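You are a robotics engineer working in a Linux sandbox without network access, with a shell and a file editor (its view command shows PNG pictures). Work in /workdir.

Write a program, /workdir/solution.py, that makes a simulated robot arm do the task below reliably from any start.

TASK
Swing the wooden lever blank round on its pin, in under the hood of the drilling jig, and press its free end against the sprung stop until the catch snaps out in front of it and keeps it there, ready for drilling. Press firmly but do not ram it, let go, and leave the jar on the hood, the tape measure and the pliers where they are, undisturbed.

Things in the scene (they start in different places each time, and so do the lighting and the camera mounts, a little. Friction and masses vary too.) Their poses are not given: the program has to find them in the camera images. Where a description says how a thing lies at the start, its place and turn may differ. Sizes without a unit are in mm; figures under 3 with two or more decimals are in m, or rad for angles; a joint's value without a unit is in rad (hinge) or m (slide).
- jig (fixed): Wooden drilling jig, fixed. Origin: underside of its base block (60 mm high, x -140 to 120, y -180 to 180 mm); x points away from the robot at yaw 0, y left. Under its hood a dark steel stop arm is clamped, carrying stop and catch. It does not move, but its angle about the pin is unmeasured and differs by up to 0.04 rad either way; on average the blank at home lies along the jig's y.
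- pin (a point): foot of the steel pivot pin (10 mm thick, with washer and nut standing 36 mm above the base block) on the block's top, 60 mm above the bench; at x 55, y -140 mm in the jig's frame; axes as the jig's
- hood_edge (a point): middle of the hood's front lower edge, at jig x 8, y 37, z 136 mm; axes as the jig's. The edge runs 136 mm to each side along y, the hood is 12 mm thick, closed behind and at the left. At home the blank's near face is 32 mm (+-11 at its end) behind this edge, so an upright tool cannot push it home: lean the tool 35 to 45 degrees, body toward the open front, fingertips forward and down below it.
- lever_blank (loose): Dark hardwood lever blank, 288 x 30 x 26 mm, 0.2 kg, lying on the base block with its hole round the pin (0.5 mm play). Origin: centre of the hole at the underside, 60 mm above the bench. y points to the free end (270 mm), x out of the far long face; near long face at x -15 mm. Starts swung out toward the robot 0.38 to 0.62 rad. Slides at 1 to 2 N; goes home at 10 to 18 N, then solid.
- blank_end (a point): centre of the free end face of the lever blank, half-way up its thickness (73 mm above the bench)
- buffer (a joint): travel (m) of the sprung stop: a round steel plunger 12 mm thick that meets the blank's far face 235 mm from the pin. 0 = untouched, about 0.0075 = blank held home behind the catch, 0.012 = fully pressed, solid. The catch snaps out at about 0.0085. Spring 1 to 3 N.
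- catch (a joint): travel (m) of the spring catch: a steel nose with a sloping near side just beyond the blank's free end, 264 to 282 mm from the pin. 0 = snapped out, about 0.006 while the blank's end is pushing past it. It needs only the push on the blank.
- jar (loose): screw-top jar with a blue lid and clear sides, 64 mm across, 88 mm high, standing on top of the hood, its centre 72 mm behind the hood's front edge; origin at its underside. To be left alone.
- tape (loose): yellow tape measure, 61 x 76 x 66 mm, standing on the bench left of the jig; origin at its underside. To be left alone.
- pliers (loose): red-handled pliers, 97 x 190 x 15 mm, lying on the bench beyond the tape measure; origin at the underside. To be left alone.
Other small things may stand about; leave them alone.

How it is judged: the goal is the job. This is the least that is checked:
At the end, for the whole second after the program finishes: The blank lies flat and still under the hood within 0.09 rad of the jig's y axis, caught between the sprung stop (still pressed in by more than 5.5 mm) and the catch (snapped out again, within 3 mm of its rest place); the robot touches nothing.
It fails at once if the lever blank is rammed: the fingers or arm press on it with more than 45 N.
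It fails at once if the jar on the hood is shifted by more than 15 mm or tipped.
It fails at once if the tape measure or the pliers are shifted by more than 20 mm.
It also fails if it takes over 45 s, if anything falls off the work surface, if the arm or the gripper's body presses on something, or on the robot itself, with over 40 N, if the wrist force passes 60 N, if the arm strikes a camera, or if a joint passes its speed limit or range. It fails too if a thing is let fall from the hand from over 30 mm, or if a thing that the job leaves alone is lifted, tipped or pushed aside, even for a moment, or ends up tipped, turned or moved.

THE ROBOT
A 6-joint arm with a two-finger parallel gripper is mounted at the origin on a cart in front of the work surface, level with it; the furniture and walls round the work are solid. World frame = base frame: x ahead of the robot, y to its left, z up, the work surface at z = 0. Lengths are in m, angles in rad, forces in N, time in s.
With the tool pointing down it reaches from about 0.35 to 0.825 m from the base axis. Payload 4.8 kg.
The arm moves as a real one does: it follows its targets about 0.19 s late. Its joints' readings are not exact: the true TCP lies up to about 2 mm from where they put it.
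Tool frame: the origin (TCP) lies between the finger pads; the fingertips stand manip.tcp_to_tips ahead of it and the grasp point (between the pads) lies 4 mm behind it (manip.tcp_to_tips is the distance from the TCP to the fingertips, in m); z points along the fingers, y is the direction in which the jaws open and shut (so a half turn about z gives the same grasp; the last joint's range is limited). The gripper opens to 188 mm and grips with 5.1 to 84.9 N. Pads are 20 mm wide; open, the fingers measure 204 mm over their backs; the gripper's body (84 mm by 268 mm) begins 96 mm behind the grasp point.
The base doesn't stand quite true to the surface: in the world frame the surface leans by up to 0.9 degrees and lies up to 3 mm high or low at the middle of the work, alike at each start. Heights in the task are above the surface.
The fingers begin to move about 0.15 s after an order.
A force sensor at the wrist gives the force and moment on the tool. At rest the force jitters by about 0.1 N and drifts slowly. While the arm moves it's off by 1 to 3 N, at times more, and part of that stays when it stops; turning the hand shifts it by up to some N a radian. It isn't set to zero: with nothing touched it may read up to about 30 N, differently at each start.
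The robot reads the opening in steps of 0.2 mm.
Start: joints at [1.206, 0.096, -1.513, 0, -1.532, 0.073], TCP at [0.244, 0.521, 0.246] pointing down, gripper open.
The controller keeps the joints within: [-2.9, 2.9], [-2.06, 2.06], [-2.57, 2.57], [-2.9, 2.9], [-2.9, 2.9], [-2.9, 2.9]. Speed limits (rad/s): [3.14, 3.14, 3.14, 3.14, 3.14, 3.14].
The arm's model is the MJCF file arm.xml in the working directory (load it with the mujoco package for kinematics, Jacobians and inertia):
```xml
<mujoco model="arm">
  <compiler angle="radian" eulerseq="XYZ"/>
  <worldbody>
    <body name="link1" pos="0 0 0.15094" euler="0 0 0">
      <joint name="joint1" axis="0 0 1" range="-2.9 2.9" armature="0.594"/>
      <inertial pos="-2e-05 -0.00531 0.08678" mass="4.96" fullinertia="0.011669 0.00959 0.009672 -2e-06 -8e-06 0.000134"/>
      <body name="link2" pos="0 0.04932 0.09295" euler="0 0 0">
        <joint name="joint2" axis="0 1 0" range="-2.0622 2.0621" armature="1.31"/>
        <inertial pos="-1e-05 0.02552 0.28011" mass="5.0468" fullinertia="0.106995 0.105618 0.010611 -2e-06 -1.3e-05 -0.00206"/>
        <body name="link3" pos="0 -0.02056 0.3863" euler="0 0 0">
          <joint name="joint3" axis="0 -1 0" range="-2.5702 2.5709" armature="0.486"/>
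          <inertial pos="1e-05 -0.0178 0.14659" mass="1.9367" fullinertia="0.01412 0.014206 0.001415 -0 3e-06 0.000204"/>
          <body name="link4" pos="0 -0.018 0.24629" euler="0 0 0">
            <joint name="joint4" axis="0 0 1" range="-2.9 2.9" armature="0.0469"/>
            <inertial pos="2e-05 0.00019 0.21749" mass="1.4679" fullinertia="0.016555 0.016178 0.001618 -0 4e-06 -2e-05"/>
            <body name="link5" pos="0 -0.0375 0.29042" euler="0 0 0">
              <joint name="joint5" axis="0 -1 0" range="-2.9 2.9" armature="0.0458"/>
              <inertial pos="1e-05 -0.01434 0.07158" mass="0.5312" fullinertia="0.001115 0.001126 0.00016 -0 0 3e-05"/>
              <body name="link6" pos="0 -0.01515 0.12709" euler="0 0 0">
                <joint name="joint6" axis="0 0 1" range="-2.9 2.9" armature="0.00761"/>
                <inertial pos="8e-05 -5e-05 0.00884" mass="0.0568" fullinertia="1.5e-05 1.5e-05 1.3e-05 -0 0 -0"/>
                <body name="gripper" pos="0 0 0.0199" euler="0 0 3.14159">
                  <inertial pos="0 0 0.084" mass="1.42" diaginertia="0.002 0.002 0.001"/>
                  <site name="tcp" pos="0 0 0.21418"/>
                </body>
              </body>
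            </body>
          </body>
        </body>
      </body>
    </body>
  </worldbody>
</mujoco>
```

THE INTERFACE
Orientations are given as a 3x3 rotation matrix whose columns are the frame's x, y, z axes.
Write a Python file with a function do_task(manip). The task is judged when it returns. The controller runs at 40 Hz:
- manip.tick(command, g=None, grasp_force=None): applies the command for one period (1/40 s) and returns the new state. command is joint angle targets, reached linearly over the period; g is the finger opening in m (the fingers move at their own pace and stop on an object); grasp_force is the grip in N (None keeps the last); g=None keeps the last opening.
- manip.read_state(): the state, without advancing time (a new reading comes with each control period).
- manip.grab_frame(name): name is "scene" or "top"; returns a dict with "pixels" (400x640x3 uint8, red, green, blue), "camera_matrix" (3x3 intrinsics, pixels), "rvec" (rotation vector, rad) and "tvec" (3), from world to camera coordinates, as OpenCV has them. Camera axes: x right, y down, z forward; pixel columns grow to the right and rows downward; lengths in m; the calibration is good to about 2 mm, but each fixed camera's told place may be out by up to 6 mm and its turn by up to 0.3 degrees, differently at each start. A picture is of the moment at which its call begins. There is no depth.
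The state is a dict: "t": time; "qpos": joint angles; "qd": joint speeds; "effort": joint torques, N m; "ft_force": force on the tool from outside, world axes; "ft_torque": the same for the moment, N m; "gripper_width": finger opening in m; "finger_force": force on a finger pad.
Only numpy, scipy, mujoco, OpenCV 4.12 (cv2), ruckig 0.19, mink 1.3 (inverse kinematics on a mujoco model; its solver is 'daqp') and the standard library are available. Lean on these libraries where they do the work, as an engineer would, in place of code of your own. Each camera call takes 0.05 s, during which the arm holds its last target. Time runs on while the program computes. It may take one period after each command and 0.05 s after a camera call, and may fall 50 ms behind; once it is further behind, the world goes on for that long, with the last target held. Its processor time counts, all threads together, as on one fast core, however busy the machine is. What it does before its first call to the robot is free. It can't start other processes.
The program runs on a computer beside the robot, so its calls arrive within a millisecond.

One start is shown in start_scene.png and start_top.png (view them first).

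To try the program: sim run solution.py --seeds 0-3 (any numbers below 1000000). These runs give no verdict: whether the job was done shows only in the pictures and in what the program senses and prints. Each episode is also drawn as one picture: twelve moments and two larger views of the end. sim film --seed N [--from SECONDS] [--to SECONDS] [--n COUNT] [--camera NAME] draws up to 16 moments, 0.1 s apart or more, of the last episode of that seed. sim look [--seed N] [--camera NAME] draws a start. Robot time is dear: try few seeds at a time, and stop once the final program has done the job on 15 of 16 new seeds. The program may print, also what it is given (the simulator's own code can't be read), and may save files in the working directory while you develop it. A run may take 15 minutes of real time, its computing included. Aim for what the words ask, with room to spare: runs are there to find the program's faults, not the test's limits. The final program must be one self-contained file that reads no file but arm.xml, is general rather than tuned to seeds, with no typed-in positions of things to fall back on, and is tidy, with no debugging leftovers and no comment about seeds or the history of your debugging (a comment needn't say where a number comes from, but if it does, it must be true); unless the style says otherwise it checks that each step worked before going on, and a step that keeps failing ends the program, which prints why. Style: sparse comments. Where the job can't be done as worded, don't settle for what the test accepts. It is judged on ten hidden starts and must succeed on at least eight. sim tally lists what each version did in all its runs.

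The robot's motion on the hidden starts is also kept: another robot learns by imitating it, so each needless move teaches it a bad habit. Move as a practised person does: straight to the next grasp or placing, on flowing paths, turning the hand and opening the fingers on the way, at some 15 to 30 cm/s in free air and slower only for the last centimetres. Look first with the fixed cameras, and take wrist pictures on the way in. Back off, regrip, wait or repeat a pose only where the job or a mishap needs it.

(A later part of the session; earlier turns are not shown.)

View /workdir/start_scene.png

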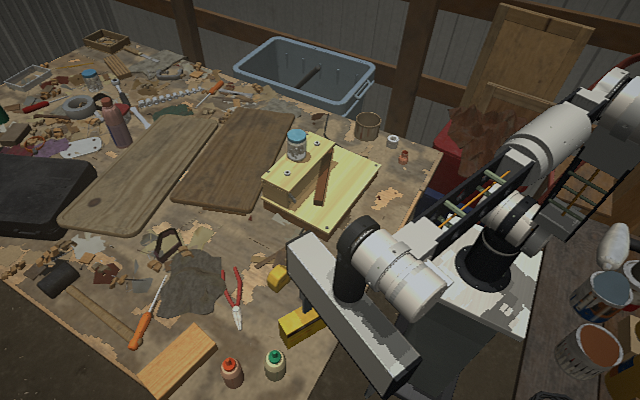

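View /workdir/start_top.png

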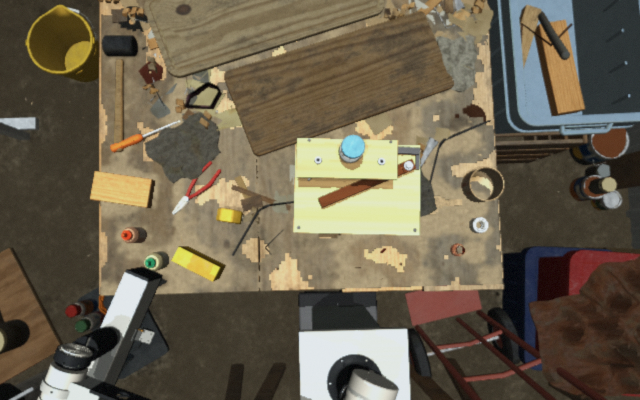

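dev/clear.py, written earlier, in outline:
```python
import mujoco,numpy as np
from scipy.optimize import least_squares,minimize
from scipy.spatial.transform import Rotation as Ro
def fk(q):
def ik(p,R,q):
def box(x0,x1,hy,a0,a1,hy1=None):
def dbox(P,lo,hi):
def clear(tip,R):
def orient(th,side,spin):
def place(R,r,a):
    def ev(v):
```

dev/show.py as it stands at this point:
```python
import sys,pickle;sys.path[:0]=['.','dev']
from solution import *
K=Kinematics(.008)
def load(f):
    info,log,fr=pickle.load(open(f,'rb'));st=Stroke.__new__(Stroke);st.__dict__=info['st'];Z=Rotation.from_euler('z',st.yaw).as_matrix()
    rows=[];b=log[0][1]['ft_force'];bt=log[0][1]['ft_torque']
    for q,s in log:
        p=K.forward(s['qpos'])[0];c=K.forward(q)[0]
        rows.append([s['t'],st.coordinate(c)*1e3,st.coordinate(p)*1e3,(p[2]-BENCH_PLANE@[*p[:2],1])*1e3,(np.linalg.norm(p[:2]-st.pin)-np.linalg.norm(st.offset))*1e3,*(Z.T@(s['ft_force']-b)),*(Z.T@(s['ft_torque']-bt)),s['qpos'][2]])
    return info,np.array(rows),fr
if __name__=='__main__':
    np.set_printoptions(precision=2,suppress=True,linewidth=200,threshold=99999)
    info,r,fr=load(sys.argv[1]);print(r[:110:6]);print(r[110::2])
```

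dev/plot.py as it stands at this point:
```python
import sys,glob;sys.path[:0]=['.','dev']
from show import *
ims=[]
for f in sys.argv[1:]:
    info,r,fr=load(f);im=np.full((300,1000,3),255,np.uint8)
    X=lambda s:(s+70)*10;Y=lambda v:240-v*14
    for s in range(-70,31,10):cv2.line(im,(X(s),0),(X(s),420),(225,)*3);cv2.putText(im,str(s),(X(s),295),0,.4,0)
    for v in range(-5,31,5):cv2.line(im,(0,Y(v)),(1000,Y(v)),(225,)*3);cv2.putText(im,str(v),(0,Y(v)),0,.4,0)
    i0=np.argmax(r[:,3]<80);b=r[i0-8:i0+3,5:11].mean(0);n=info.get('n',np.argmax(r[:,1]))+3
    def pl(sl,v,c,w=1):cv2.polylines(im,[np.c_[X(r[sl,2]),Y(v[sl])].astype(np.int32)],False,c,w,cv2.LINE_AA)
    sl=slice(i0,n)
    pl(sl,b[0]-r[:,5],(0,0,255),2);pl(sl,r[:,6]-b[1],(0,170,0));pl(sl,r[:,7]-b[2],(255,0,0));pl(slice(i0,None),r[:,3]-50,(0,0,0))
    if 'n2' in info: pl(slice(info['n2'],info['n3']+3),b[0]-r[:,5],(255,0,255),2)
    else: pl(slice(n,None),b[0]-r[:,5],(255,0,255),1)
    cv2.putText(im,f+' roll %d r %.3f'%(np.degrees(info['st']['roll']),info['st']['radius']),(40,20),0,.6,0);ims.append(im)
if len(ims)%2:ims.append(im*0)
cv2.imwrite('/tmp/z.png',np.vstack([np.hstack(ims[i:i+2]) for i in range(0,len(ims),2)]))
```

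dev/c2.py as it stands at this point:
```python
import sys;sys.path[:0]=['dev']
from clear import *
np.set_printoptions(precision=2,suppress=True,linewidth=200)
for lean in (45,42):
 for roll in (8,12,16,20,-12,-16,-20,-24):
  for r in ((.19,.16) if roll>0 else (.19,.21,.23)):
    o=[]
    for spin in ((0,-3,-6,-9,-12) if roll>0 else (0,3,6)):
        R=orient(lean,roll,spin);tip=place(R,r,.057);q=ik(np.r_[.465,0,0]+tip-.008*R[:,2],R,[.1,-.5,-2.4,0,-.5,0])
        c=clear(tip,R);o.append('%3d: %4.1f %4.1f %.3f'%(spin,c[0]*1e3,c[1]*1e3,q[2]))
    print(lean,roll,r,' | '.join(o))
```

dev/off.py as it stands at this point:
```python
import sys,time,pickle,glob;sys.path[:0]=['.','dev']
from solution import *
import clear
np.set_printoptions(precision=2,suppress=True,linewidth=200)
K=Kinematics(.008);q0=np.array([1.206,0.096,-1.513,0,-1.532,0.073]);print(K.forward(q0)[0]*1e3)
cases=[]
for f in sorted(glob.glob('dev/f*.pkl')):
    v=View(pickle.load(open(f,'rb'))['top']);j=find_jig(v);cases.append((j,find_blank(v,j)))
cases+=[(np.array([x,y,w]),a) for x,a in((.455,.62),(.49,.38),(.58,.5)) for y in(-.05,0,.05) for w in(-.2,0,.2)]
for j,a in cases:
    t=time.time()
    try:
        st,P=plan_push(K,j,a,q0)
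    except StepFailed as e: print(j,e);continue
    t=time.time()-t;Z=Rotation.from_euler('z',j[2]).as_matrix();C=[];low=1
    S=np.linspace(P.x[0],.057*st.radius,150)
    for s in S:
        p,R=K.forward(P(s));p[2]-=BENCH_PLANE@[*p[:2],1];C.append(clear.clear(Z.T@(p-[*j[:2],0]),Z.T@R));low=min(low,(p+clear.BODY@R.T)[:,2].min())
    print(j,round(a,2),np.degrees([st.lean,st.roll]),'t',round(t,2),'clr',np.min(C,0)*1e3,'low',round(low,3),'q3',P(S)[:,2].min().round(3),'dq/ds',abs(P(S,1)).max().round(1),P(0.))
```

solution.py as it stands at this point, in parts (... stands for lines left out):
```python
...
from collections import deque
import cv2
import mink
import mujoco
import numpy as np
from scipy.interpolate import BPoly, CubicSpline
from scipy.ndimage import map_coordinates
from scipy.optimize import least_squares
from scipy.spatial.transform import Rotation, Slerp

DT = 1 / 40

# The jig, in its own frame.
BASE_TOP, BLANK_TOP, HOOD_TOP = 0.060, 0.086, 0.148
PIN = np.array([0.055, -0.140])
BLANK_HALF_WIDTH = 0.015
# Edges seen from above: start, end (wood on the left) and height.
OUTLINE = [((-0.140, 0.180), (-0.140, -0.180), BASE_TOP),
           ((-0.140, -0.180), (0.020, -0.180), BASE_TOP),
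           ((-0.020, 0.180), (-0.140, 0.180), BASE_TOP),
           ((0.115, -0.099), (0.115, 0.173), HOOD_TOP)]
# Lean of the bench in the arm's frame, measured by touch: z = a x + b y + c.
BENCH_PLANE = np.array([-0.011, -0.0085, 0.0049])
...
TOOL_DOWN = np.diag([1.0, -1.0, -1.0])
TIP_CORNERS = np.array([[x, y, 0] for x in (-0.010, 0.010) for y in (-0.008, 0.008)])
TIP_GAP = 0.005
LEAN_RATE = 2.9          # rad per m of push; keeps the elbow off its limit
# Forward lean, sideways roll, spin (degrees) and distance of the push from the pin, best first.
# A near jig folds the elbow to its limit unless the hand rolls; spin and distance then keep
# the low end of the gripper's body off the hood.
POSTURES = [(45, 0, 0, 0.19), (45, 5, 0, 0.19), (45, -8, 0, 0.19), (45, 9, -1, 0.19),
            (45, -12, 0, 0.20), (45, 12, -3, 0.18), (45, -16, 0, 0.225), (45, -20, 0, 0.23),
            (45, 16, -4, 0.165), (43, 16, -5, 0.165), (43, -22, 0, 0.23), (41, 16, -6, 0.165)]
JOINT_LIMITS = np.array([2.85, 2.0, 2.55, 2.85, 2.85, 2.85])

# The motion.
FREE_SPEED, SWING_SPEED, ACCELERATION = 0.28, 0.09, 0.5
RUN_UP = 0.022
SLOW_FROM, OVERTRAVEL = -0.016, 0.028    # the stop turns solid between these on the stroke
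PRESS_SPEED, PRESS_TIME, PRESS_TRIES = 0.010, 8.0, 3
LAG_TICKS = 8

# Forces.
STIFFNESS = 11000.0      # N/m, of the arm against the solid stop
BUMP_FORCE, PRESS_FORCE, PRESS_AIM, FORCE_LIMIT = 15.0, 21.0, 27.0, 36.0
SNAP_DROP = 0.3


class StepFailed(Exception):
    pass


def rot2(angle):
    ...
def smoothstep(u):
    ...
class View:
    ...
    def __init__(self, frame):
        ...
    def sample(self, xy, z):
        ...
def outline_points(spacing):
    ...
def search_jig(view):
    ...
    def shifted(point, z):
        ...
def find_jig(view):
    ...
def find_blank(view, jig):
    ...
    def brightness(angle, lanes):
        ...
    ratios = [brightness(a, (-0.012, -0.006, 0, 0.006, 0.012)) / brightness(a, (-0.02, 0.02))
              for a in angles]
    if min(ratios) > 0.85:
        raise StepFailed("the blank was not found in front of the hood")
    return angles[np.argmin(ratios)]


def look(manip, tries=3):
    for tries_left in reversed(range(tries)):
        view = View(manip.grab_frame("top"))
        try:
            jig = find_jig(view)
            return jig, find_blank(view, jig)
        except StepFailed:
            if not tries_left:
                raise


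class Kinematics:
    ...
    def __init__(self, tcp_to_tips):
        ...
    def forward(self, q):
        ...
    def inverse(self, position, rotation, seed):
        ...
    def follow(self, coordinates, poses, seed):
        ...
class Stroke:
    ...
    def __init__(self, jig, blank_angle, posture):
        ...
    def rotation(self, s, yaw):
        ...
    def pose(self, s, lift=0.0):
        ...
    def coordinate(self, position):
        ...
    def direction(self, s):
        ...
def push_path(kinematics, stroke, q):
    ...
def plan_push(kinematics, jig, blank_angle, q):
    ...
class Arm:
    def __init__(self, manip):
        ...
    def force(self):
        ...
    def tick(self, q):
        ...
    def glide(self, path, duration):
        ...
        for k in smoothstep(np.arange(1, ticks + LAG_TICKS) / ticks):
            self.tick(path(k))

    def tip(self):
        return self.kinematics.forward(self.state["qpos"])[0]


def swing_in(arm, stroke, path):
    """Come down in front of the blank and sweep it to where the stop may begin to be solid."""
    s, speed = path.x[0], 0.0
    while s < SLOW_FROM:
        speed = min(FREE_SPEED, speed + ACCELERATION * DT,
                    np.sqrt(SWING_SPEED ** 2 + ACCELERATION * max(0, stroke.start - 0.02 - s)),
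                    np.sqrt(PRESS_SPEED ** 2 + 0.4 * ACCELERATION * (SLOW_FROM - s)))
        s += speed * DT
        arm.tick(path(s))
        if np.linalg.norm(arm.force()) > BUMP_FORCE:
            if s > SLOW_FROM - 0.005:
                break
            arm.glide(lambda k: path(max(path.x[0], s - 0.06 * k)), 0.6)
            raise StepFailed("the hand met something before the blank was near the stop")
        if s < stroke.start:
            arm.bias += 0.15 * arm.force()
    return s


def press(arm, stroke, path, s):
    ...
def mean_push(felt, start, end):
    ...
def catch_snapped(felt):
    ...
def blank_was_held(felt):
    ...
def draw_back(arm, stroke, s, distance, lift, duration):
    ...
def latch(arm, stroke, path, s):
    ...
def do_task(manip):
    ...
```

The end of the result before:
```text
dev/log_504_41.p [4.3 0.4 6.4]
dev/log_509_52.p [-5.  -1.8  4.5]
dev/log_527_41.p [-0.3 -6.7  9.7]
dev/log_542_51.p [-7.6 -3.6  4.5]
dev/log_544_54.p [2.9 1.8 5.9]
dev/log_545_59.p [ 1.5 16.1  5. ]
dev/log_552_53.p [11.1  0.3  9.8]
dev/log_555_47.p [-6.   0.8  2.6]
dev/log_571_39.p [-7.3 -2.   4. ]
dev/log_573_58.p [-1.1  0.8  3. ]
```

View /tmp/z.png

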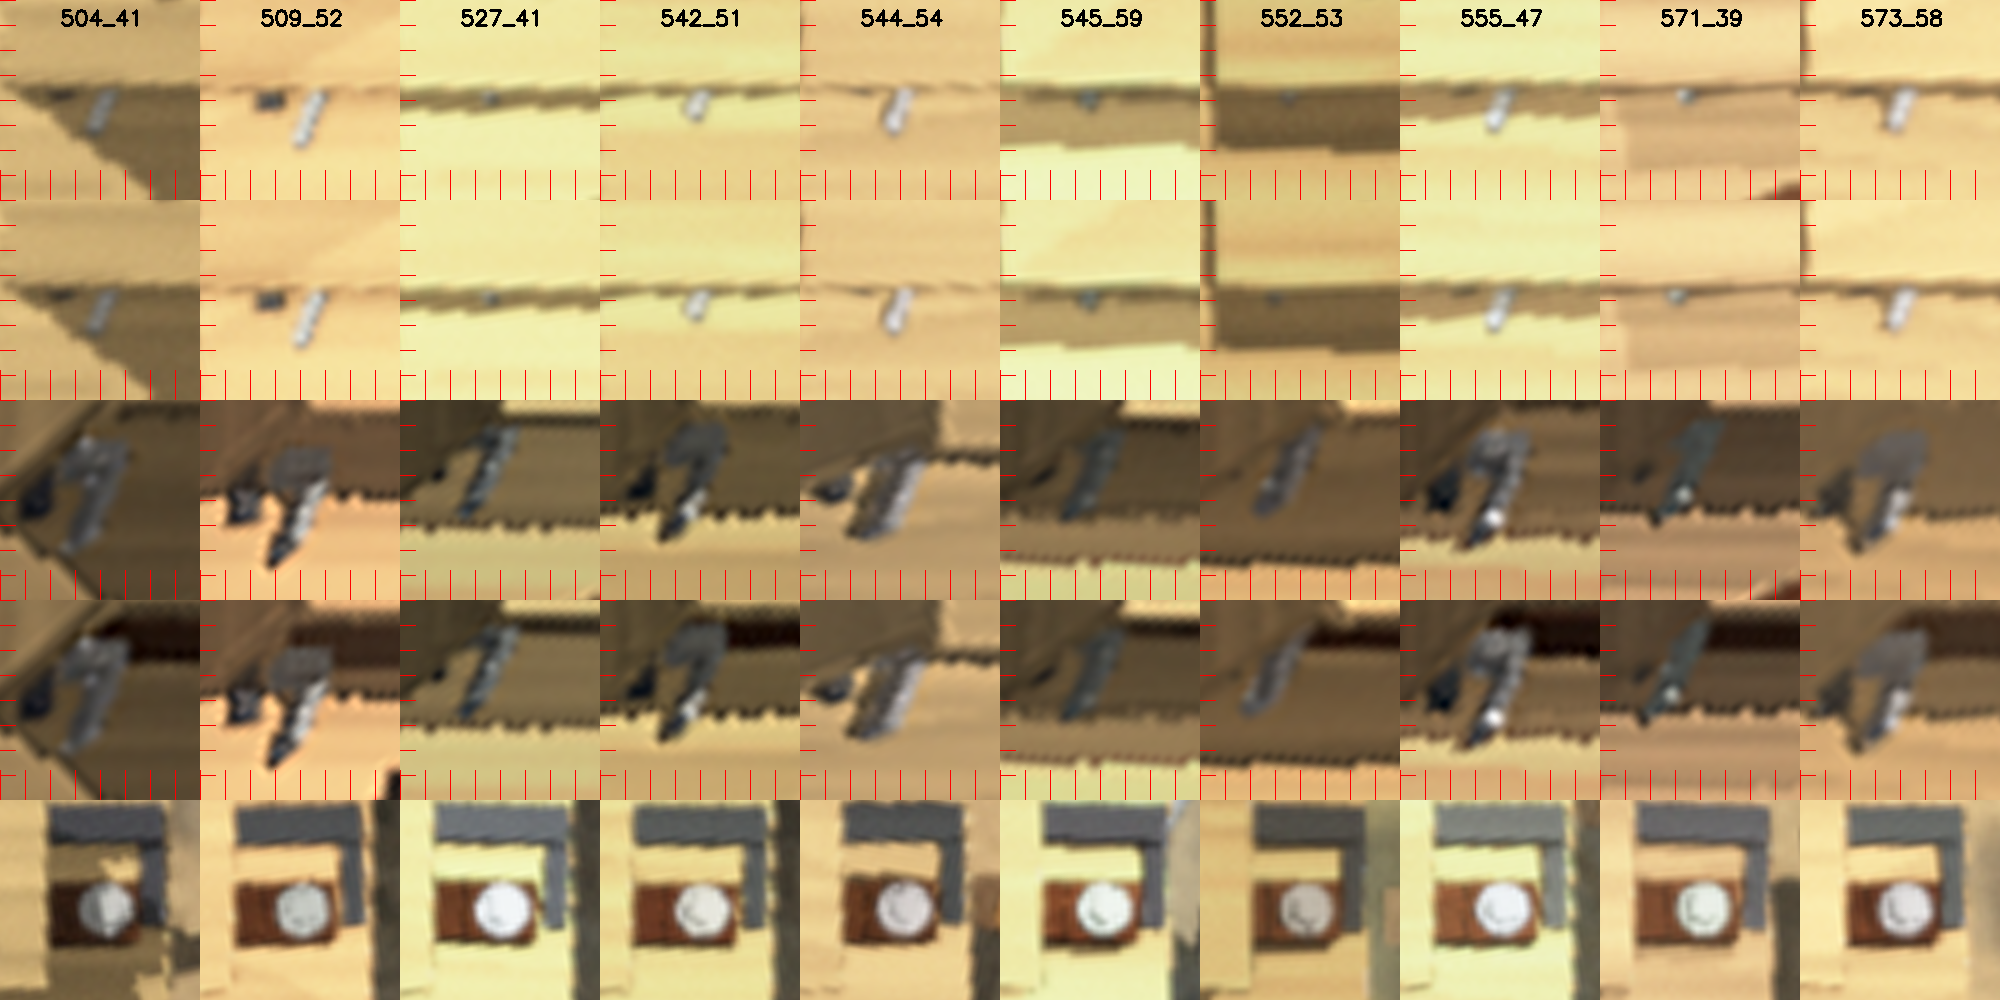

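```bash
cd /workdir; cat > dev/c2.py <<'E'
import sys;sys.path[:0]=['dev']
from clear import *
for roll in (0,5,8,10,12,16,-8,-12,-16,-20):
  for r in ((.235,.21,.19) if roll>0 else (.235,)):
    o=[]
    for spin in ((0,-2,-4,-6) if roll>0 else (0,2)):
        R=orient(45,roll,spin);tip=place(R,r,.045)
        c=clear(tip,R);o.append('%3d: %4.1f %4.1f'%(spin,c[0]*1e3,c[1]*1e3))
    print(roll,r,' | '.join(o))
E
python dev/c2.py
cat > dev/cc.py <<'E'
import sys,glob;sys.path[:0]=['.','dev']
from show import *
np.set_printoptions(precision=2,suppress=True,linewidth=220)
old={'547_46':'f05','562_39':'f06','554_58':'f07','468_42':'f01','563_48':'f02','489_40':'f00','521_56':'f03'}
def patch(v,j,shift):
    g=np.stack(np.meshgrid(np.arange(-.012,.022,.001),np.arange(.112,.155,.001)+shift,indexing='ij'),-1)
    p=v.sample(g@rot2(j[2]).T+j[:2],.075);p=np.log(p+10);return np.diff(cv2.GaussianBlur(p,(0,0),1),axis=1)
for f in sorted(glob.glob('dev/log_*'))+sorted(glob.glob('dev/old/log_*')):
    info,r,fr=load(f);j=info['jig'];k=f[-8:-2]
    s0=info['start'][1] if 'start' in info else pickle.load(open(glob.glob('dev/'+old[k]+'*')[0],'rb'))['scene']
    a,b=View(s0),View(fr[1]);A=patch(a,j,0)
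    c=np.array([np.corrcoef(A.ravel(),patch(b,j,d*.001).ravel())[0,1] for d in range(-1,9)])
    i0=np.argmax(r[:,3]<80);n=info['n'];felt=np.c_[r[i0:n,2]/1e3,-r[i0:n,5]];sc=info['st']['radius']/.235
    print(k,c.argmax()-1,c,'spring',round(mean_push(felt,-.012*sc,-.0105*sc)-mean_push(felt,-.02*sc,-.016*sc),2))
E
python dev/cc.py
```

```text
0 0.235   0:  4.8 20.4 |   2:  4.4 20.0
5 0.235   0:  4.8 17.4 |  -2:  4.2 18.7 |  -4:  3.6 18.5 |  -6:  3.1 18.3
5 0.21   0:  5.6 18.4 |  -2:  5.0 18.8 |  -4:  4.4 18.5 |  -6:  3.9 18.3
5 0.19   0:  6.2 19.1 |  -2:  5.6 18.8 |  -4:  5.0 18.5 |  -6:  4.6 18.3
8 0.235   0:  4.8 10.4 |  -2:  4.2 12.5 |  -4:  3.6 15.5 |  -6:  3.1 17.5
8 0.21   0:  5.6 11.5 |  -2:  5.0 13.6 |  -4:  4.4 16.6 |  -6:  3.8 17.5
8 0.19   0:  6.2 12.3 |  -2:  5.6 14.5 |  -4:  5.0 17.5 |  -6:  4.5 17.5
10 0.235   0:  4.8  6.0 |  -2:  4.2  8.9 |  -4:  3.6 12.0 |  -6:  3.1 15.1
10 0.21   0:  5.6  7.1 |  -2:  5.0 10.0 |  -4:  4.4 13.1 |  -6:  3.9 16.2
10 0.19   0:  6.2  8.1 |  -2:  5.7 11.1 |  -4:  5.1 14.2 |  -6:  4.5 16.7
12 0.235   0:  4.8  2.3 |  -2:  4.2  5.3 |  -4:  3.6  8.4 |  -6:  3.1 11.5
12 0.21   0:  5.6  3.4 |  -2:  5.0  6.5 |  -4:  4.4  9.5 |  -6:  3.9 12.6
12 0.19   0:  6.2  4.9 |  -2:  5.7  8.0 |  -4:  5.1 11.0 |  -6:  4.5 14.0
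16 0.235   0:  4.8 -3.7 |  -2:  4.3 -0.7 |  -4:  3.7  3.2 |  -6:  3.2  6.7
16 0.21   0:  5.6 -3.1 |  -2:  5.0 -0.0 |  -4:  4.5  4.1 |  -6:  4.0  6.7
16 0.19   0:  6.2 -0.9 |  -2:  5.7  1.9 |  -4:  5.1  5.0 |  -6:  4.6  6.7
-8 0.235   0:  4.8 18.0 |   2:  4.2 17.8
-12 0.235   0:  4.8 16.0 |   2:  4.2 16.1
-16 0.235   0:  4.8 12.6 |   2:  4.3 13.2
-20 0.235   0:  4.8  9.8 |   2:  4.3 10.3
504_41 0 [ 0.92  0.99  0.93  0.75  0.5   0.24  0.04 -0.08 -0.14 -0.18] spring 2.3
509_52 0 [ 0.91  1.    0.9   0.67  0.36  0.06 -0.17 -0.31 -0.37 -0.4 ] spring 3.09
527_41 0 [ 0.86  0.99  0.87  0.55  0.19 -0.08 -0.23 -0.3  -0.32 -0.33] spring 0.04
542_51 0 [ 0.9   1.    0.9   0.66  0.35  0.05 -0.18 -0.34 -0.44 -0.48] spring 2.45
544_54 0 [ 0.93  1.    0.93  0.76  0.54  0.31  0.11 -0.03 -0.13 -0.19] spring 1.99
545_59 0 [ 0.81  0.99  0.81  0.41  0.04 -0.18 -0.24 -0.25 -0.24 -0.19] spring 0.12
552_53 0 [ 0.53  0.78  0.6   0.16 -0.14 -0.08  0.18  0.31  0.17 -0.09] spring 0.03
555_47 0 [ 0.91  1.    0.91  0.66  0.34  0.04 -0.2  -0.37 -0.48 -0.53] spring 2.57
571_39 5 [-0.04  0.02  0.09  0.19  0.35  0.5   0.54  0.42  0.17 -0.08] spring 0.46
573_58 0 [ 0.91  1.    0.92  0.71  0.44  0.17 -0.05 -0.2  -0.29 -0.33] spring 1.81
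468_42 0 [ 0.9   1.    0.89  0.61  0.28  0.04 -0.12 -0.22 -0.29 -0.36] spring 2.95
489_40 0 [ 0.86  0.99  0.86  0.54  0.2  -0.06 -0.22 -0.28 -0.27 -0.21] spring 2.18
521_56 0 [ 0.84  0.94  0.85  0.63  0.36  0.08 -0.15 -0.33 -0.45 -0.5 ] spring 3.02
547_46 0 [ 0.53  0.68  0.61  0.39  0.16  0.02 -0.02 -0.01  0.02  0.04] spring -0.14
554_58 0 [ 0.87  1.    0.87  0.57  0.24 -0.04 -0.27 -0.43 -0.5  -0.48] spring 1.48
562_39 0 [ 0.91  1.    0.92  0.7   0.44  0.18 -0.04 -0.22 -0.36 -0.45] spring 1.69
563_48 0 [ 0.87  1.    0.87  0.58  0.25 -0.01 -0.18 -0.24 -0.25 -0.22] spring 2.16
```

```bash
cd /workdir; python - <<'E'
s=open('solution.py').read()
a=s.index('def swing_in')
s=s[:a]+'''class Push:
    """The hand's progress along the planned path, and what it felt on the stroke."""

    def __init__(self, arm, stroke, path):
        self.arm, self.stroke, self.path = arm, stroke, path
        self.s = path.x[0]
        self.sent = deque([self.s], maxlen=LAG_TICKS)
        self.felt = []

    def force(self):
        return -self.arm.force() @ self.stroke.direction(self.s)

    def advance(self, step):
        self.s += step
        self.sent.append(self.s)
        self.arm.tick(self.path(self.s))
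        if self.s < self.stroke.start:
            self.arm.bias += 0.15 * self.arm.force()
        else:
            self.felt.append((self.stroke.coordinate(self.arm.tip()), self.force()))

    def swing_in(self):
        """Come down in front of the blank and sweep it to where the stop may begin to be solid."""
        speed = 0.0
        while self.s < SLOW_FROM:
            speed = min(FREE_SPEED, speed + ACCELERATION * DT,
                        np.sqrt(SWING_SPEED ** 2 + ACCELERATION * max(0, self.stroke.start - 0.02 - self.s)),
                        np.sqrt(PRESS_SPEED ** 2 + 0.4 * ACCELERATION * (SLOW_FROM - self.s)))
            self.advance(speed * DT)
            if np.linalg.norm(self.arm.force()) > BUMP_FORCE:
                if self.s > SLOW_FROM - 0.005:
                    return
                self.arm.glide(lambda k: self.path(max(self.path.x[0], self.s - 0.06 * k)), 0.6)
                raise StepFailed("the hand met something before the blank was near the stop")

    def press(self, goal):
        """Press up to the goal, counting the force that the arm's lag has yet to deliver."""
        for _ in range(round(PRESS_TIME / DT)):
            to_goal, to_limit = goal - self.force(), FORCE_LIMIT - np.linalg.norm(self.arm.force())
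            if min(to_goal, to_limit) < 0 or self.s >= OVERTRAVEL:
                return
            room = min(to_goal + 7, to_limit + 2) / STIFFNESS - (self.s - self.sent[0])
            self.advance(np.clip(0.5 * room, -PRESS_SPEED * DT, PRESS_SPEED * DT))

    def stop_gave_fully(self):
        """Whether the stop's spring already bore on the blank 10 mm before it turned solid."""
        reached, force = np.array(self.felt).T
        short = (reached[-1] - reached) * STOP_RADIUS / self.stroke.radius
        sprung, free = force[(short > 0.010) & (short < 0.012)], force[(short > 0.016) & (short < 0.024)]
        return (force[-1] > 0.9 * PRESS_FORCE and min(len(sprung), len(free)) > 0
                and sprung.mean() - free.mean() > SPRING_FORCE)

    def withdraw(self):
        """Draw the fingers back and up from under the hood; returns the way taken."""
        u = np.linspace(0, 1, 10)
        poses = [self.stroke.pose(self.s - 0.085 * k, lift=0.03 * k * (2 - k)) for k in u]
        way = self.arm.kinematics.follow(u, poses, self.arm.target)
        if way is None:
            way = CubicSpline(u, self.path(self.s - 0.085 * u))
        self.arm.glide(way, 0.9)
        return way

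    def go_back_in(self, way):
        self.s -= 0.025
        self.sent, self.felt = deque([self.s], maxlen=LAG_TICKS), []
        drop = self.path(self.s) - way(0.3)
        self.arm.glide(lambda k: way(1 - 0.7 * k) + k * drop, 0.8)
        self.arm.bias += self.arm.force()


def latch(manip, push, catch_at_rest):
    for _ in range(TRIES):
        push.press(PRESS_FORCE)
        full_travel = push.stop_gave_fully()
        if not full_travel:
            # Turned far in, the stop goes solid early and the catch needs the last of its give.
            push.press(FORCE_LIMIT)
        way = push.withdraw()
        if full_travel or catch_at_rest(View(manip.grab_frame("scene"))):
            return
        push.go_back_in(way)
'''
s=s.replace('''    for _ in range(TRIES):
        push.press(PRESS_FORCE)''','''    way = None
    for _ in range(TRIES):
        if way is not None:
            push.go_back_in(way)
        push.press(PRESS_FORCE)''').replace('''def latch(manip, push, catch_at_rest):
''','''def latch(manip, push, jig, first_view):
    """Press the blank home and let go, until the catch is felt or seen to have it."""
''').replace('''catch_at_rest(View(manip.grab_frame("scene"))):
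            return
        push.go_back_in(way)
''','''catch_at_rest(first_view, View(manip.grab_frame("scene")), jig):
            return
    raise StepFailed("the catch did not snap out under the firmest safe press")


def do_task(manip):
    arm = Arm(manip)
    try:
        first_view = View(manip.grab_frame("scene"))
        jig, blank_angle = look(manip)
        push = Push(arm, *plan_push(arm.kinematics, jig, blank_angle, arm.target))
        push.swing_in()
        latch(manip, push, jig, first_view)
        print("The blank is home behind the catch.")
    except StepFailed as failure:
        print("Stopped:", failure)
''')
s=s.replace('''def look(manip, tries=3):
    for tries_left in reversed(range(tries)):''','''def catch_at_rest(before, after, jig):
    """Whether the catch's nose, seen under the hood's edge, is back where it was."""
    grid = np.stack(np.meshgrid(np.arange(-0.012, 0.022, 0.001), np.arange(0.112, 0.155, 0.001), indexing="ij"), -1)

    def edges(view):
        patch = np.log(view.sample(jig[:2] + grid @ rot2(jig[2]).T, CATCH_HEIGHT) + 10)
        return np.diff(cv2.GaussianBlur(patch, (0, 0), 1), axis=1).ravel()

    return np.corrcoef(edges(before), edges(after))[0, 1] > 0.88


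def look(manip):
    for tries_left in reversed(range(TRIES)):''')
a=s.index('POSTURES = ');b=s.index('JOINT_LIMITS =')
s=s[:a]+'''POSTURES = [(45, 0, 0, 0.235), (45, 5, 0, 0.235), (45, -8, 0, 0.235), (45, 9, -2, 0.235),
            (45, -12, 0, 0.235), (45, -16, 0, 0.23), (45, -20, 0, 0.23), (45, 12, -4, 0.21),
            (45, 12, -3, 0.18), (45, 16, -4, 0.165), (43, 16, -5, 0.165), (43, -22, 0, 0.23),
            (41, 16, -6, 0.165)]
'''+s[b:]
s=s.replace("DT = 1 / 40\n","DT = 1 / 40\nTRIES = 2\n").replace("BLANK_HALF_WIDTH = 0.015\n","BLANK_HALF_WIDTH, STOP_RADIUS, CATCH_HEIGHT = 0.015, 0.235, 0.075\n")
s=s.replace("PRESS_SPEED, PRESS_TIME, PRESS_TRIES = 0.010, 8.0, 3","PRESS_SPEED, PRESS_TIME = 0.010, 8.0")
s=s.replace('''BUMP_FORCE, PRESS_FORCE, PRESS_AIM, FORCE_LIMIT = 15.0, 21.0, 27.0, 36.0
SNAP_DROP = 0.3''','''SPRING_FORCE, BUMP_FORCE, PRESS_FORCE, FORCE_LIMIT = 1.0, 15.0, 20.0, 35.0''')
open('solution.py','w').write(s)
E
sed -i 's/.057\*st.radius/.045*st.radius/; s/for y in(-.05,0,.05)/for y in(-.1,-.02,.05)/' dev/off.py; python dev/off.py | cut -c1-105
mv dev/log_* dev/old/
cat > dev/x.txt <<'E'

_sg=Push.stop_gave_fully;_pr=Push.press;_cr=catch_at_rest
def sg(p):
    r=_sg(p);print('full',r);return r
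def pr(p,g):
    _pr(p,g);_info.setdefault('n0',len(p.arm.manip.log));_info['n']=len(p.arm.manip.log);print('pressed',np.round(np.array(p.felt[-1])*[1e3,1],2),p.arm.force().round(1))
def cr(*a):
    r=_cr(*a);print('seen',r);return r
Push.stop_gave_fully=sg;Push.press=pr;catch_at_rest=cr
_g=_M.__init__
def _i(s,m):
    _g(s,m);_info['start']=[m.grab_frame(n) for n in('top','scene')]
_M.__init__=_i
E
cat solution.py dev/wrap.txt dev/x.txt > dev/logged.py; sim run dev/logged.py --seeds 6,13,17,12,0 | grep -v drawn; python dev/plot.py dev/log_*; python dev/cc.py | head -5
```

View /tmp/z.png

```text
[243.76 520.88 238.74]
[ 0.49  0.05 -0.17] 0.4 [45.  0.] t 0.01 clr [ 4.56 20.57 63.12] low 0.107 q3 -2.523 dq/ds 8.9 [ 0.61 -0.
[ 0.47 -0.01  0.03] 0.42 [45. 16.] t 0.07 clr [ 5.05  9.25 59.09] low 0.097 q3 -2.531 dq/ds 6.9 [-0.26 -0
[ 0.56 -0.01  0.18] 0.48 [45.  0.] t 0.01 clr [ 4.56 20.57 63.12] low 0.107 q3 -2.482 dq/ds 7.8 [ 0.27 -0
[ 0.52 -0.04 -0.2 ] 0.56 [45.  0.] t 0.01 clr [ 4.56 20.57 63.12] low 0.107 q3 -2.524 dq/ds 12.1 [ 0.35 -
[ 0.57 -0.02 -0.17] 0.43 [45.  0.] t 0.01 clr [ 4.56 20.57 63.12] low 0.107 q3 -2.416 dq/ds 12.9 [ 0.34 -
[ 0.55 -0.05 -0.05] 0.47 [45.  0.] t 0.01 clr [ 4.56 20.57 63.12] low 0.107 q3 -2.517 dq/ds 16.3 [ 0.25 -
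[ 0.56  0.02 -0.09] 0.4 [45.  0.] t 0.01 clr [ 4.56 20.57 63.12] low 0.107 q3 -2.429 dq/ds 13.1 [ 0.42 -0
[ 0.55  0.04 -0.1 ] 0.58 [45.  0.] t 0.01 clr [ 4.56 20.57 63.12] low 0.107 q3 -2.427 dq/ds 11.8 [ 0.47 -
[ 0.46 -0.1  -0.2 ] 0.62 [ 45. -20.] t 0.04 clr [ 4.66  9.32 66.88] low 0.095 q3 -2.546 dq/ds 5.7 [ 0.53 
[ 0.46 -0.1   0.  ] 0.62 [45. 12.] t 0.08 clr [ 4.94 10.91 58.37] low 0.103 q3 -2.53 dq/ds 6.3 [-0.43 -0.
[ 0.46 -0.1   0.2 ] 0.62 [45. 12.] t 0.07 clr [ 3.97  9.76 54.93] low 0.103 q3 -2.495 dq/ds 5.3 [-0.47 -0
[ 0.46 -0.02 -0.2 ] 0.62 [ 45. -12.] t 0.03 clr [ 4.56 16.4  65.4 ] low 0.102 q3 -2.528 dq/ds 6.0 [ 0.66 
[ 0.46 -0.02  0.  ] 0.62 [43. 16.] t 0.06 clr [ 2.75  8.23 56.7 ] low 0.098 q3 -2.545 dq/ds 6.0 [-0.26 -0
[ 0.46 -0.02  0.2 ] 0.62 [45. 12.] t 0.06 clr [ 4.94 10.91 58.37] low 0.103 q3 -2.544 dq/ds 6.0 [-0.28 -0
[ 0.46  0.05 -0.2 ] 0.62 [45. -8.] t 0.02 clr [ 4.56 18.16 64.43] low 0.104 q3 -2.471 dq/ds 5.9 [ 0.77 -0
[0.46 0.05 0.  ] 0.62 [ 45. -16.] t 0.04 clr [ 4.66 12.48 65.75] low 0.1 q3 -2.516 dq/ds 5.7 [ 0.84 -0.31
[0.46 0.05 0.2 ] 0.62 [45. 16.] t 0.07 clr [ 5.05  9.25 59.09] low 0.097 q3 -2.543 dq/ds 6.5 [-0.16 -0.59
[ 0.49 -0.1  -0.2 ] 0.38 [ 45. -12.] t 0.04 clr [ 4.56 16.4  65.4 ] low 0.102 q3 -2.544 dq/ds 7.9 [ 0.39 
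[ 0.49 -0.1   0.  ] 0.38 [45.  9.] t 0.03 clr [ 3.95 11.18 53.1 ] low 0.104 q3 -2.545 dq/ds 7.7 [-0.1  -0
[ 0.49 -0.1   0.2 ] 0.38 [45.  5.] t 0.02 clr [ 4.55 18.28 55.97] low 0.105 q3 -2.541 dq/ds 7.1 [-0.19 -0
[ 0.49 -0.02 -0.2 ] 0.38 [45. -8.] t 0.03 clr [ 4.56 18.16 64.43] low 0.104 q3 -2.502 dq/ds 7.3 [ 0.55 -0
[ 0.49 -0.02  0.  ] 0.38 [ 45. -20.] t 0.06 clr [ 4.66  9.32 66.88] low 0.095 q3 -2.527 dq/ds 6.1 [ 0.65 
[ 0.49 -0.02  0.2 ] 0.38 [45. 12.] t 0.08 clr [ 3.97  9.76 54.93] low 0.103 q3 -2.5 dq/ds 7.1 [-0.15 -0.5
[ 0.49  0.05 -0.2 ] 0.38 [45.  0.] t 0.01 clr [ 4.56 20.57 63.12] low 0.107 q3 -2.501 dq/ds 8.4 [ 0.62 -0
[0.49 0.05 0.  ] 0.38 [45. -8.] t 0.03 clr [ 4.56 18.16 64.43] low 0.104 q3 -2.534 dq/ds 7.9 [ 0.68 -0.35
[0.49 0.05 0.2 ] 0.38 [45. 12.] t 0.06 clr [ 3.97  9.76 54.93] low 0.103 q3 -2.54 dq/ds 8.0 [ 0.12 -0.56 
[ 0.58 -0.1  -0.2 ] 0.5 [45.  0.] t 0.01 clr [ 4.56 20.57 63.13] low 0.107 q3 -2.405 dq/ds 17.1 [ 0.16 -0
[ 0.58 -0.1   0.  ] 0.5 [45.  0.] t 0.01 clr [ 4.55 20.58 63.12] low 0.107 q3 -2.421 dq/ds 10.7 [ 0.1  -0
[ 0.58 -0.1   0.2 ] 0.5 [45.  0.] t 0.01 clr [ 4.56 20.57 63.12] low 0.107 q3 -2.374 dq/ds 8.8 [-0.04 -0.
[ 0.58 -0.02 -0.2 ] 0.5 [45.  0.] t 0.01 clr [ 4.56 20.57 63.12] low 0.107 q3 -2.37 dq/ds 12.4 [ 0.34 -0.
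[ 0.58 -0.02  0.  ] 0.5 [45.  0.] t 0.01 clr [ 4.56 20.57 63.12] low 0.107 q3 -2.443 dq/ds 18.6 [ 0.28 -0
[ 0.58 -0.02  0.2 ] 0.5 [45.  0.] t 0.01 clr [ 4.56 20.57 63.12] low 0.107 q3 -2.422 dq/ds 5.3 [ 0.21 -0.
[ 0.58  0.05 -0.2 ] 0.5 [45.  0.] t 0.01 clr [ 4.56 20.57 63.12] low 0.107 q3 -2.305 dq/ds 9.6 [ 0.49 -0.
[0.58 0.05 0.  ] 0.5 [45.  0.] t 0.02 clr [ 4.56 20.57 63.13] low 0.107 q3 -2.401 dq/ds 15.0 [ 0.43 -0.18
[0.58 0.05 0.2 ] 0.5 [45.  0.] t 0.01 clr [ 4.54 20.59 63.11] low 0.107 q3 -2.447 dq/ds 17.3 [ 0.38 -0.27
seed 6: ran (14.87 s)
  peaks (forces smoothed over 0.04 s; joint_speed as a share of its limit): {'wrist_N': 37.33, 'joint_speed': 0.34}
  printed:
    jig [ 0.548 -0.051 -0.047] 0.47 [45.  0.] 0.235
    pressed [ 5.72 20.78] [-20.5   3.9  10.4]
    full False
    pressed [ 6.1 32.1] [-31.9   4.1  17.2]
    seen False
    pressed [ 5.59 20.54] [-20.6   0.1  11.3]
    full False
    pressed [ 5.92 30.32] [-30.4   0.3  17.8]
    seen False
    Stopped: the catch did not snap out under the firmest safe press
seed 13: ran (14.67 s)
  peaks (forces smoothed over 0.04 s; joint_speed as a share of its limit): {'wrist_N': 36.17, 'joint_speed': 0.37}
  printed:
    jig [ 0.572  0.031 -0.096] 0.39 [45.  0.] 0.235
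    pressed [ 2.94 20.51] [-21.   -3.4  12.5]
    full False
    pressed [ 3.26 28.81] [-29.6  -5.1  18.9]
    seen False
    pressed [ 2.99 20.59] [-21.2  -4.   12.2]
    full False
    pressed [ 3.29 30.54] [-31.2  -3.8  17.6]
    seen False
    Stopped: the catch did not snap out under the firmest safe press
seed 17: ran (15.95 s)
  peaks (forces smoothed over 0.04 s; joint_speed as a share of its limit): {'wrist_N': 37.82, 'joint_speed': 0.33}
  printed:
    jig [ 0.552 -0.099 -0.052] 0.54 [45.  0.] 0.235
    pressed [12.98 21.  ] [-20.6   4.6  10.7]
    full False
    pressed [13.34 32.58] [-32.1   5.9  17.6]
    seen False
    pressed [12.89 20.  ] [-19.8   2.7  11.1]
    full False
    pressed [13.23 30.48] [-30.3   3.5  17.4]
    seen False
    Stopped: the catch did not snap out under the firmest safe press
seed 12: ran (10.1 s)
  peaks (forces smoothed over 0.04 s; joint_speed as a share of its limit): {'wrist_N': 36.51, 'joint_speed': 0.34}
  printed:
    jig [ 0.528  0.043 -0.131] 0.42 [45.  0.] 0.235
    pressed [ 7.58 20.79] [-21.9  -4.4  13.5]
    full False
    pressed [ 7.86 28.62] [-30.1  -5.8  18.1]
    seen True
    The blank is home behind the catch.
seed 0: ran (8.97 s)
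  peaks (forces smoothed over 0.04 s; joint_speed as a share of its limit): {'wrist_N': 26.11, 'joint_speed': 0.3}
  printed:
    jig [ 0.522 -0.041 -0.196] 0.56 [45.  0.] 0.235
    pressed [-5.36 20.12] [-19.8   3.5  14. ]
    full True
    The blank is home behind the catch.
5 run
Traceback (most recent call last):
  File "/workdir/dev/cc.py", line 14, in <module>
    print(k,c.argmax()-1,c,'spring',round(mean_push(felt,-.012*sc,-.0105*sc)-mean_push(felt,-.02*sc,-.016*sc),2))
                                          ^^^^^^^^^
NameError: name 'mean_push' is not defined. Did you mean: 'plan_push'?
```

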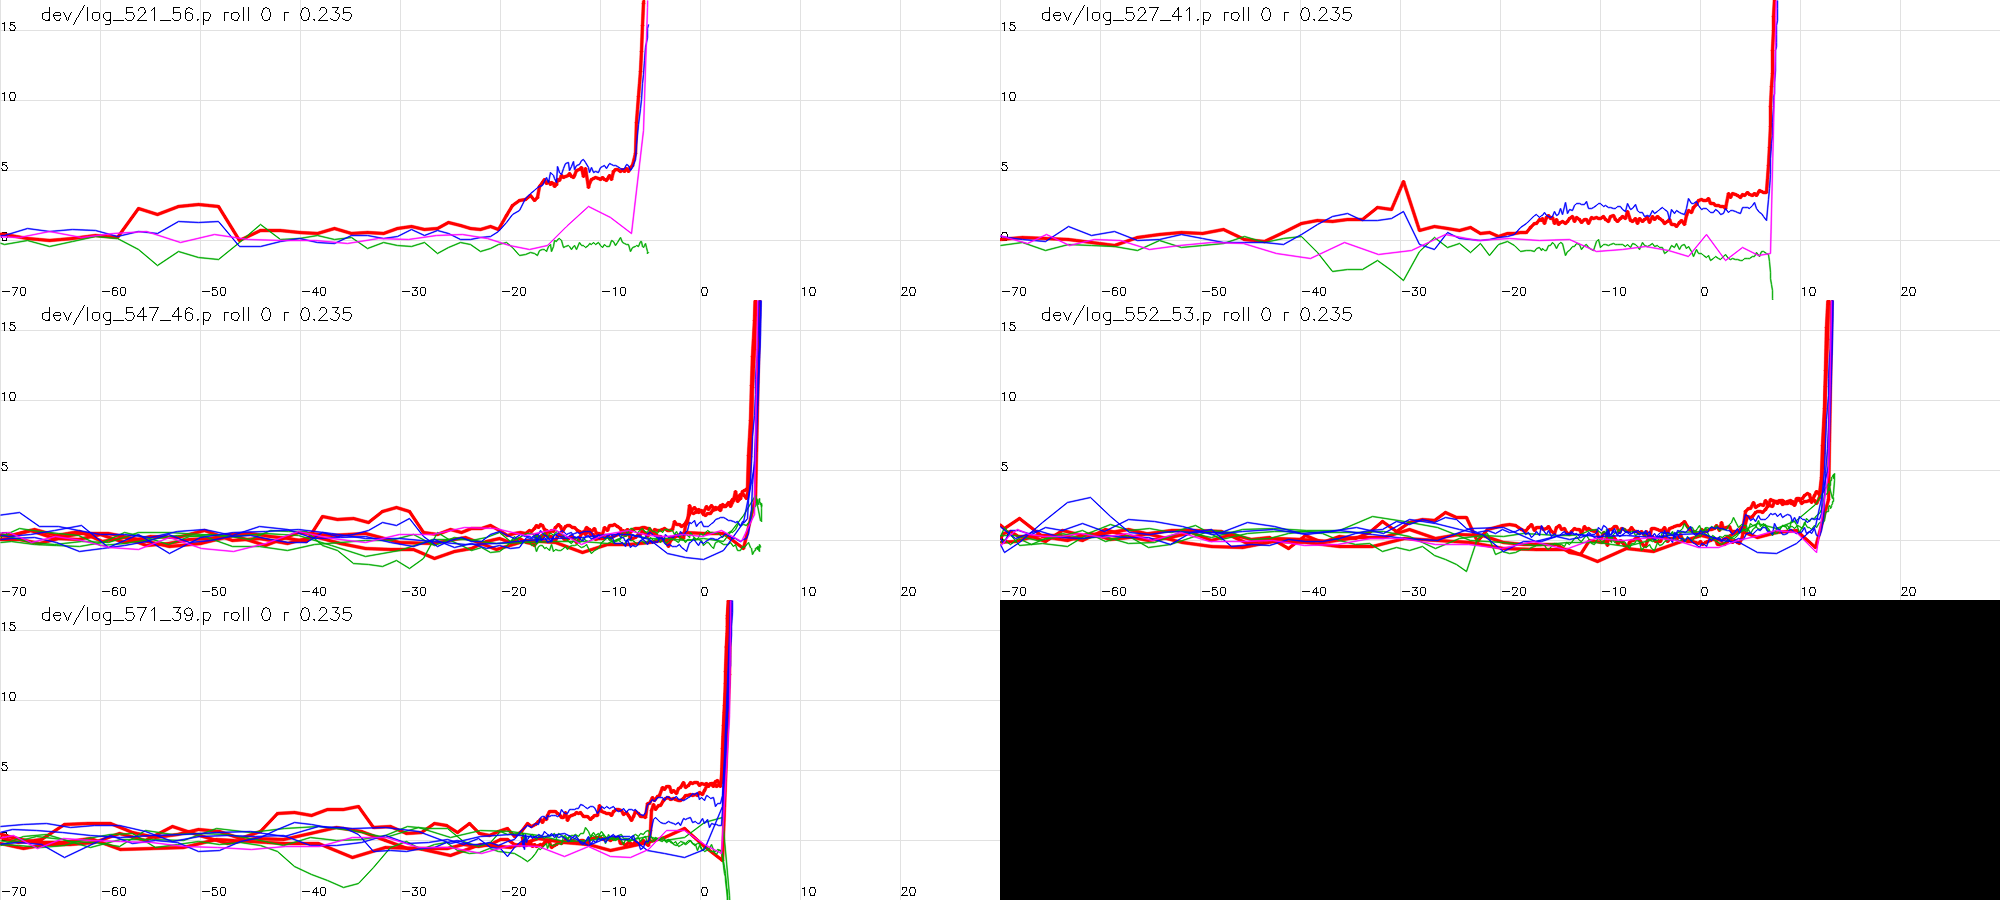

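```bash
cd /workdir; cat > dev/exp.txt <<'E'

def latch(manip,push,jig,first):
    np.set_printoptions(precision=2,suppress=True,linewidth=200)
    arm,st=push.arm,push.stroke
    for name,r,l0,l1 in (('rise',.235,-.002,.009),('far',.255,0,0)):
        st=Stroke(jig,.3,(45,0,0,r));push.stroke=st
        u=np.linspace(-.02,.02,21);push.path=arm.kinematics.follow(u,[st.pose(x,np.interp(x,[-.007,.003],[l0,l1])) for x in u],arm.target)
        a=arm.target;push.s=-.016;push.sent=deque([push.s],maxlen=8);push.felt=[]
        arm.glide(lambda k:a+(push.path(push.s)-a)*k,.8)
        n=len(manip.log);push.press(20 if l1 else 33)
        for q,s in manip.log[n+30::7]+manip.log[-1:]:
            p=arm.kinematics.forward(s['qpos'])[0];print(name,np.r_[st.coordinate(p)/r*235,p[2]*1e3,s['ft_force']-arm.bias])
        push.withdraw();print('seen',catch_at_rest(first,View(manip.grab_frame('scene')),jig))
E
cat solution.py dev/wrap.txt dev/exp.txt | sed 's#dev/log_#dev/exp_#; s/print("The blank is home.*/pass/' > dev/exp.py; sim run dev/exp.py --seeds 17
```

```text
seed 17: ran (17.22 s)
  peaks (forces smoothed over 0.04 s; joint_speed as a share of its limit): {'wrist_N': 47.08, 'joint_speed': 0.39}
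  printed:
    jig [ 0.553 -0.099 -0.053] 0.54 [45.  0.] 0.235
    rise [-10.05  68.56  -1.25  -0.92   0.5 ]
    rise [-8.34 68.52 -0.38 -0.66 -0.51]
    rise [-6.66 69.14 -0.94  0.06 -0.45]
    rise [-5.08 70.54 -0.36  0.67 -0.58]
    rise [-3.74 71.95 -0.37  0.58 -0.46]
    rise [-2.43 73.28 -0.88 -0.06 -0.44]
    rise [-1.13 74.62 -0.71  0.17 -0.65]
    rise [ 1.64 77.67  0.17 -0.29 -0.02]
    rise [ 3.96 79.34 -1.08  0.12  0.03]
    rise [ 6.34 80.32 -0.94 -0.47  0.13]
    rise [ 8.83 81.32 -0.8  -0.1   0.26]
    rise [10.77 81.59 -2.31  0.5   1.13]
    rise [12.28 81.34 -3.64 -0.44  3.68]
    rise [13.82 81.17 -4.85 -0.81  6.62]
    rise [ 14.88  81.01 -19.83   0.97  15.51]
    rise [ 14.94  81.   -21.99   1.06  16.69]
    seen False
    far [-9.16 70.55  0.08 -0.21  0.42]
    far [-7.55 70.5   0.13  0.05  0.42]
    far [-5.92 70.48 -0.25  0.07  0.06]
    far [-4.34 70.44  0.01 -0.43  0.28]
    far [-2.75 70.42  0.47 -0.2   0.3 ]
    far [-1.13 70.41  0.57 -0.38  0.32]
    far [ 0.48 70.39  0.13 -0.06  0.52]
    far [ 2.09 70.38 -0.1  -0.38 -0.18]
    far [ 3.64 70.28 -1.42  0.17  0.77]
    far [ 5.18 70.2  -2.19  0.17  1.15]
    far [ 6.79 70.14 -2.67 -0.1   0.79]
    far [ 8.4  70.1  -2.65 -0.15  0.79]
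    far [10.01 70.06 -2.96  0.24  0.94]
    far [11.6  70.   -4.67  0.65  1.44]
    far [ 12.42  69.59 -23.42  -0.22  14.15]
    far [ 12.67  69.5  -30.26  -0.32  18.22]
    seen False
seed 17 drawn, picture: /workdir/pics/film_36_17.png
1 run
```

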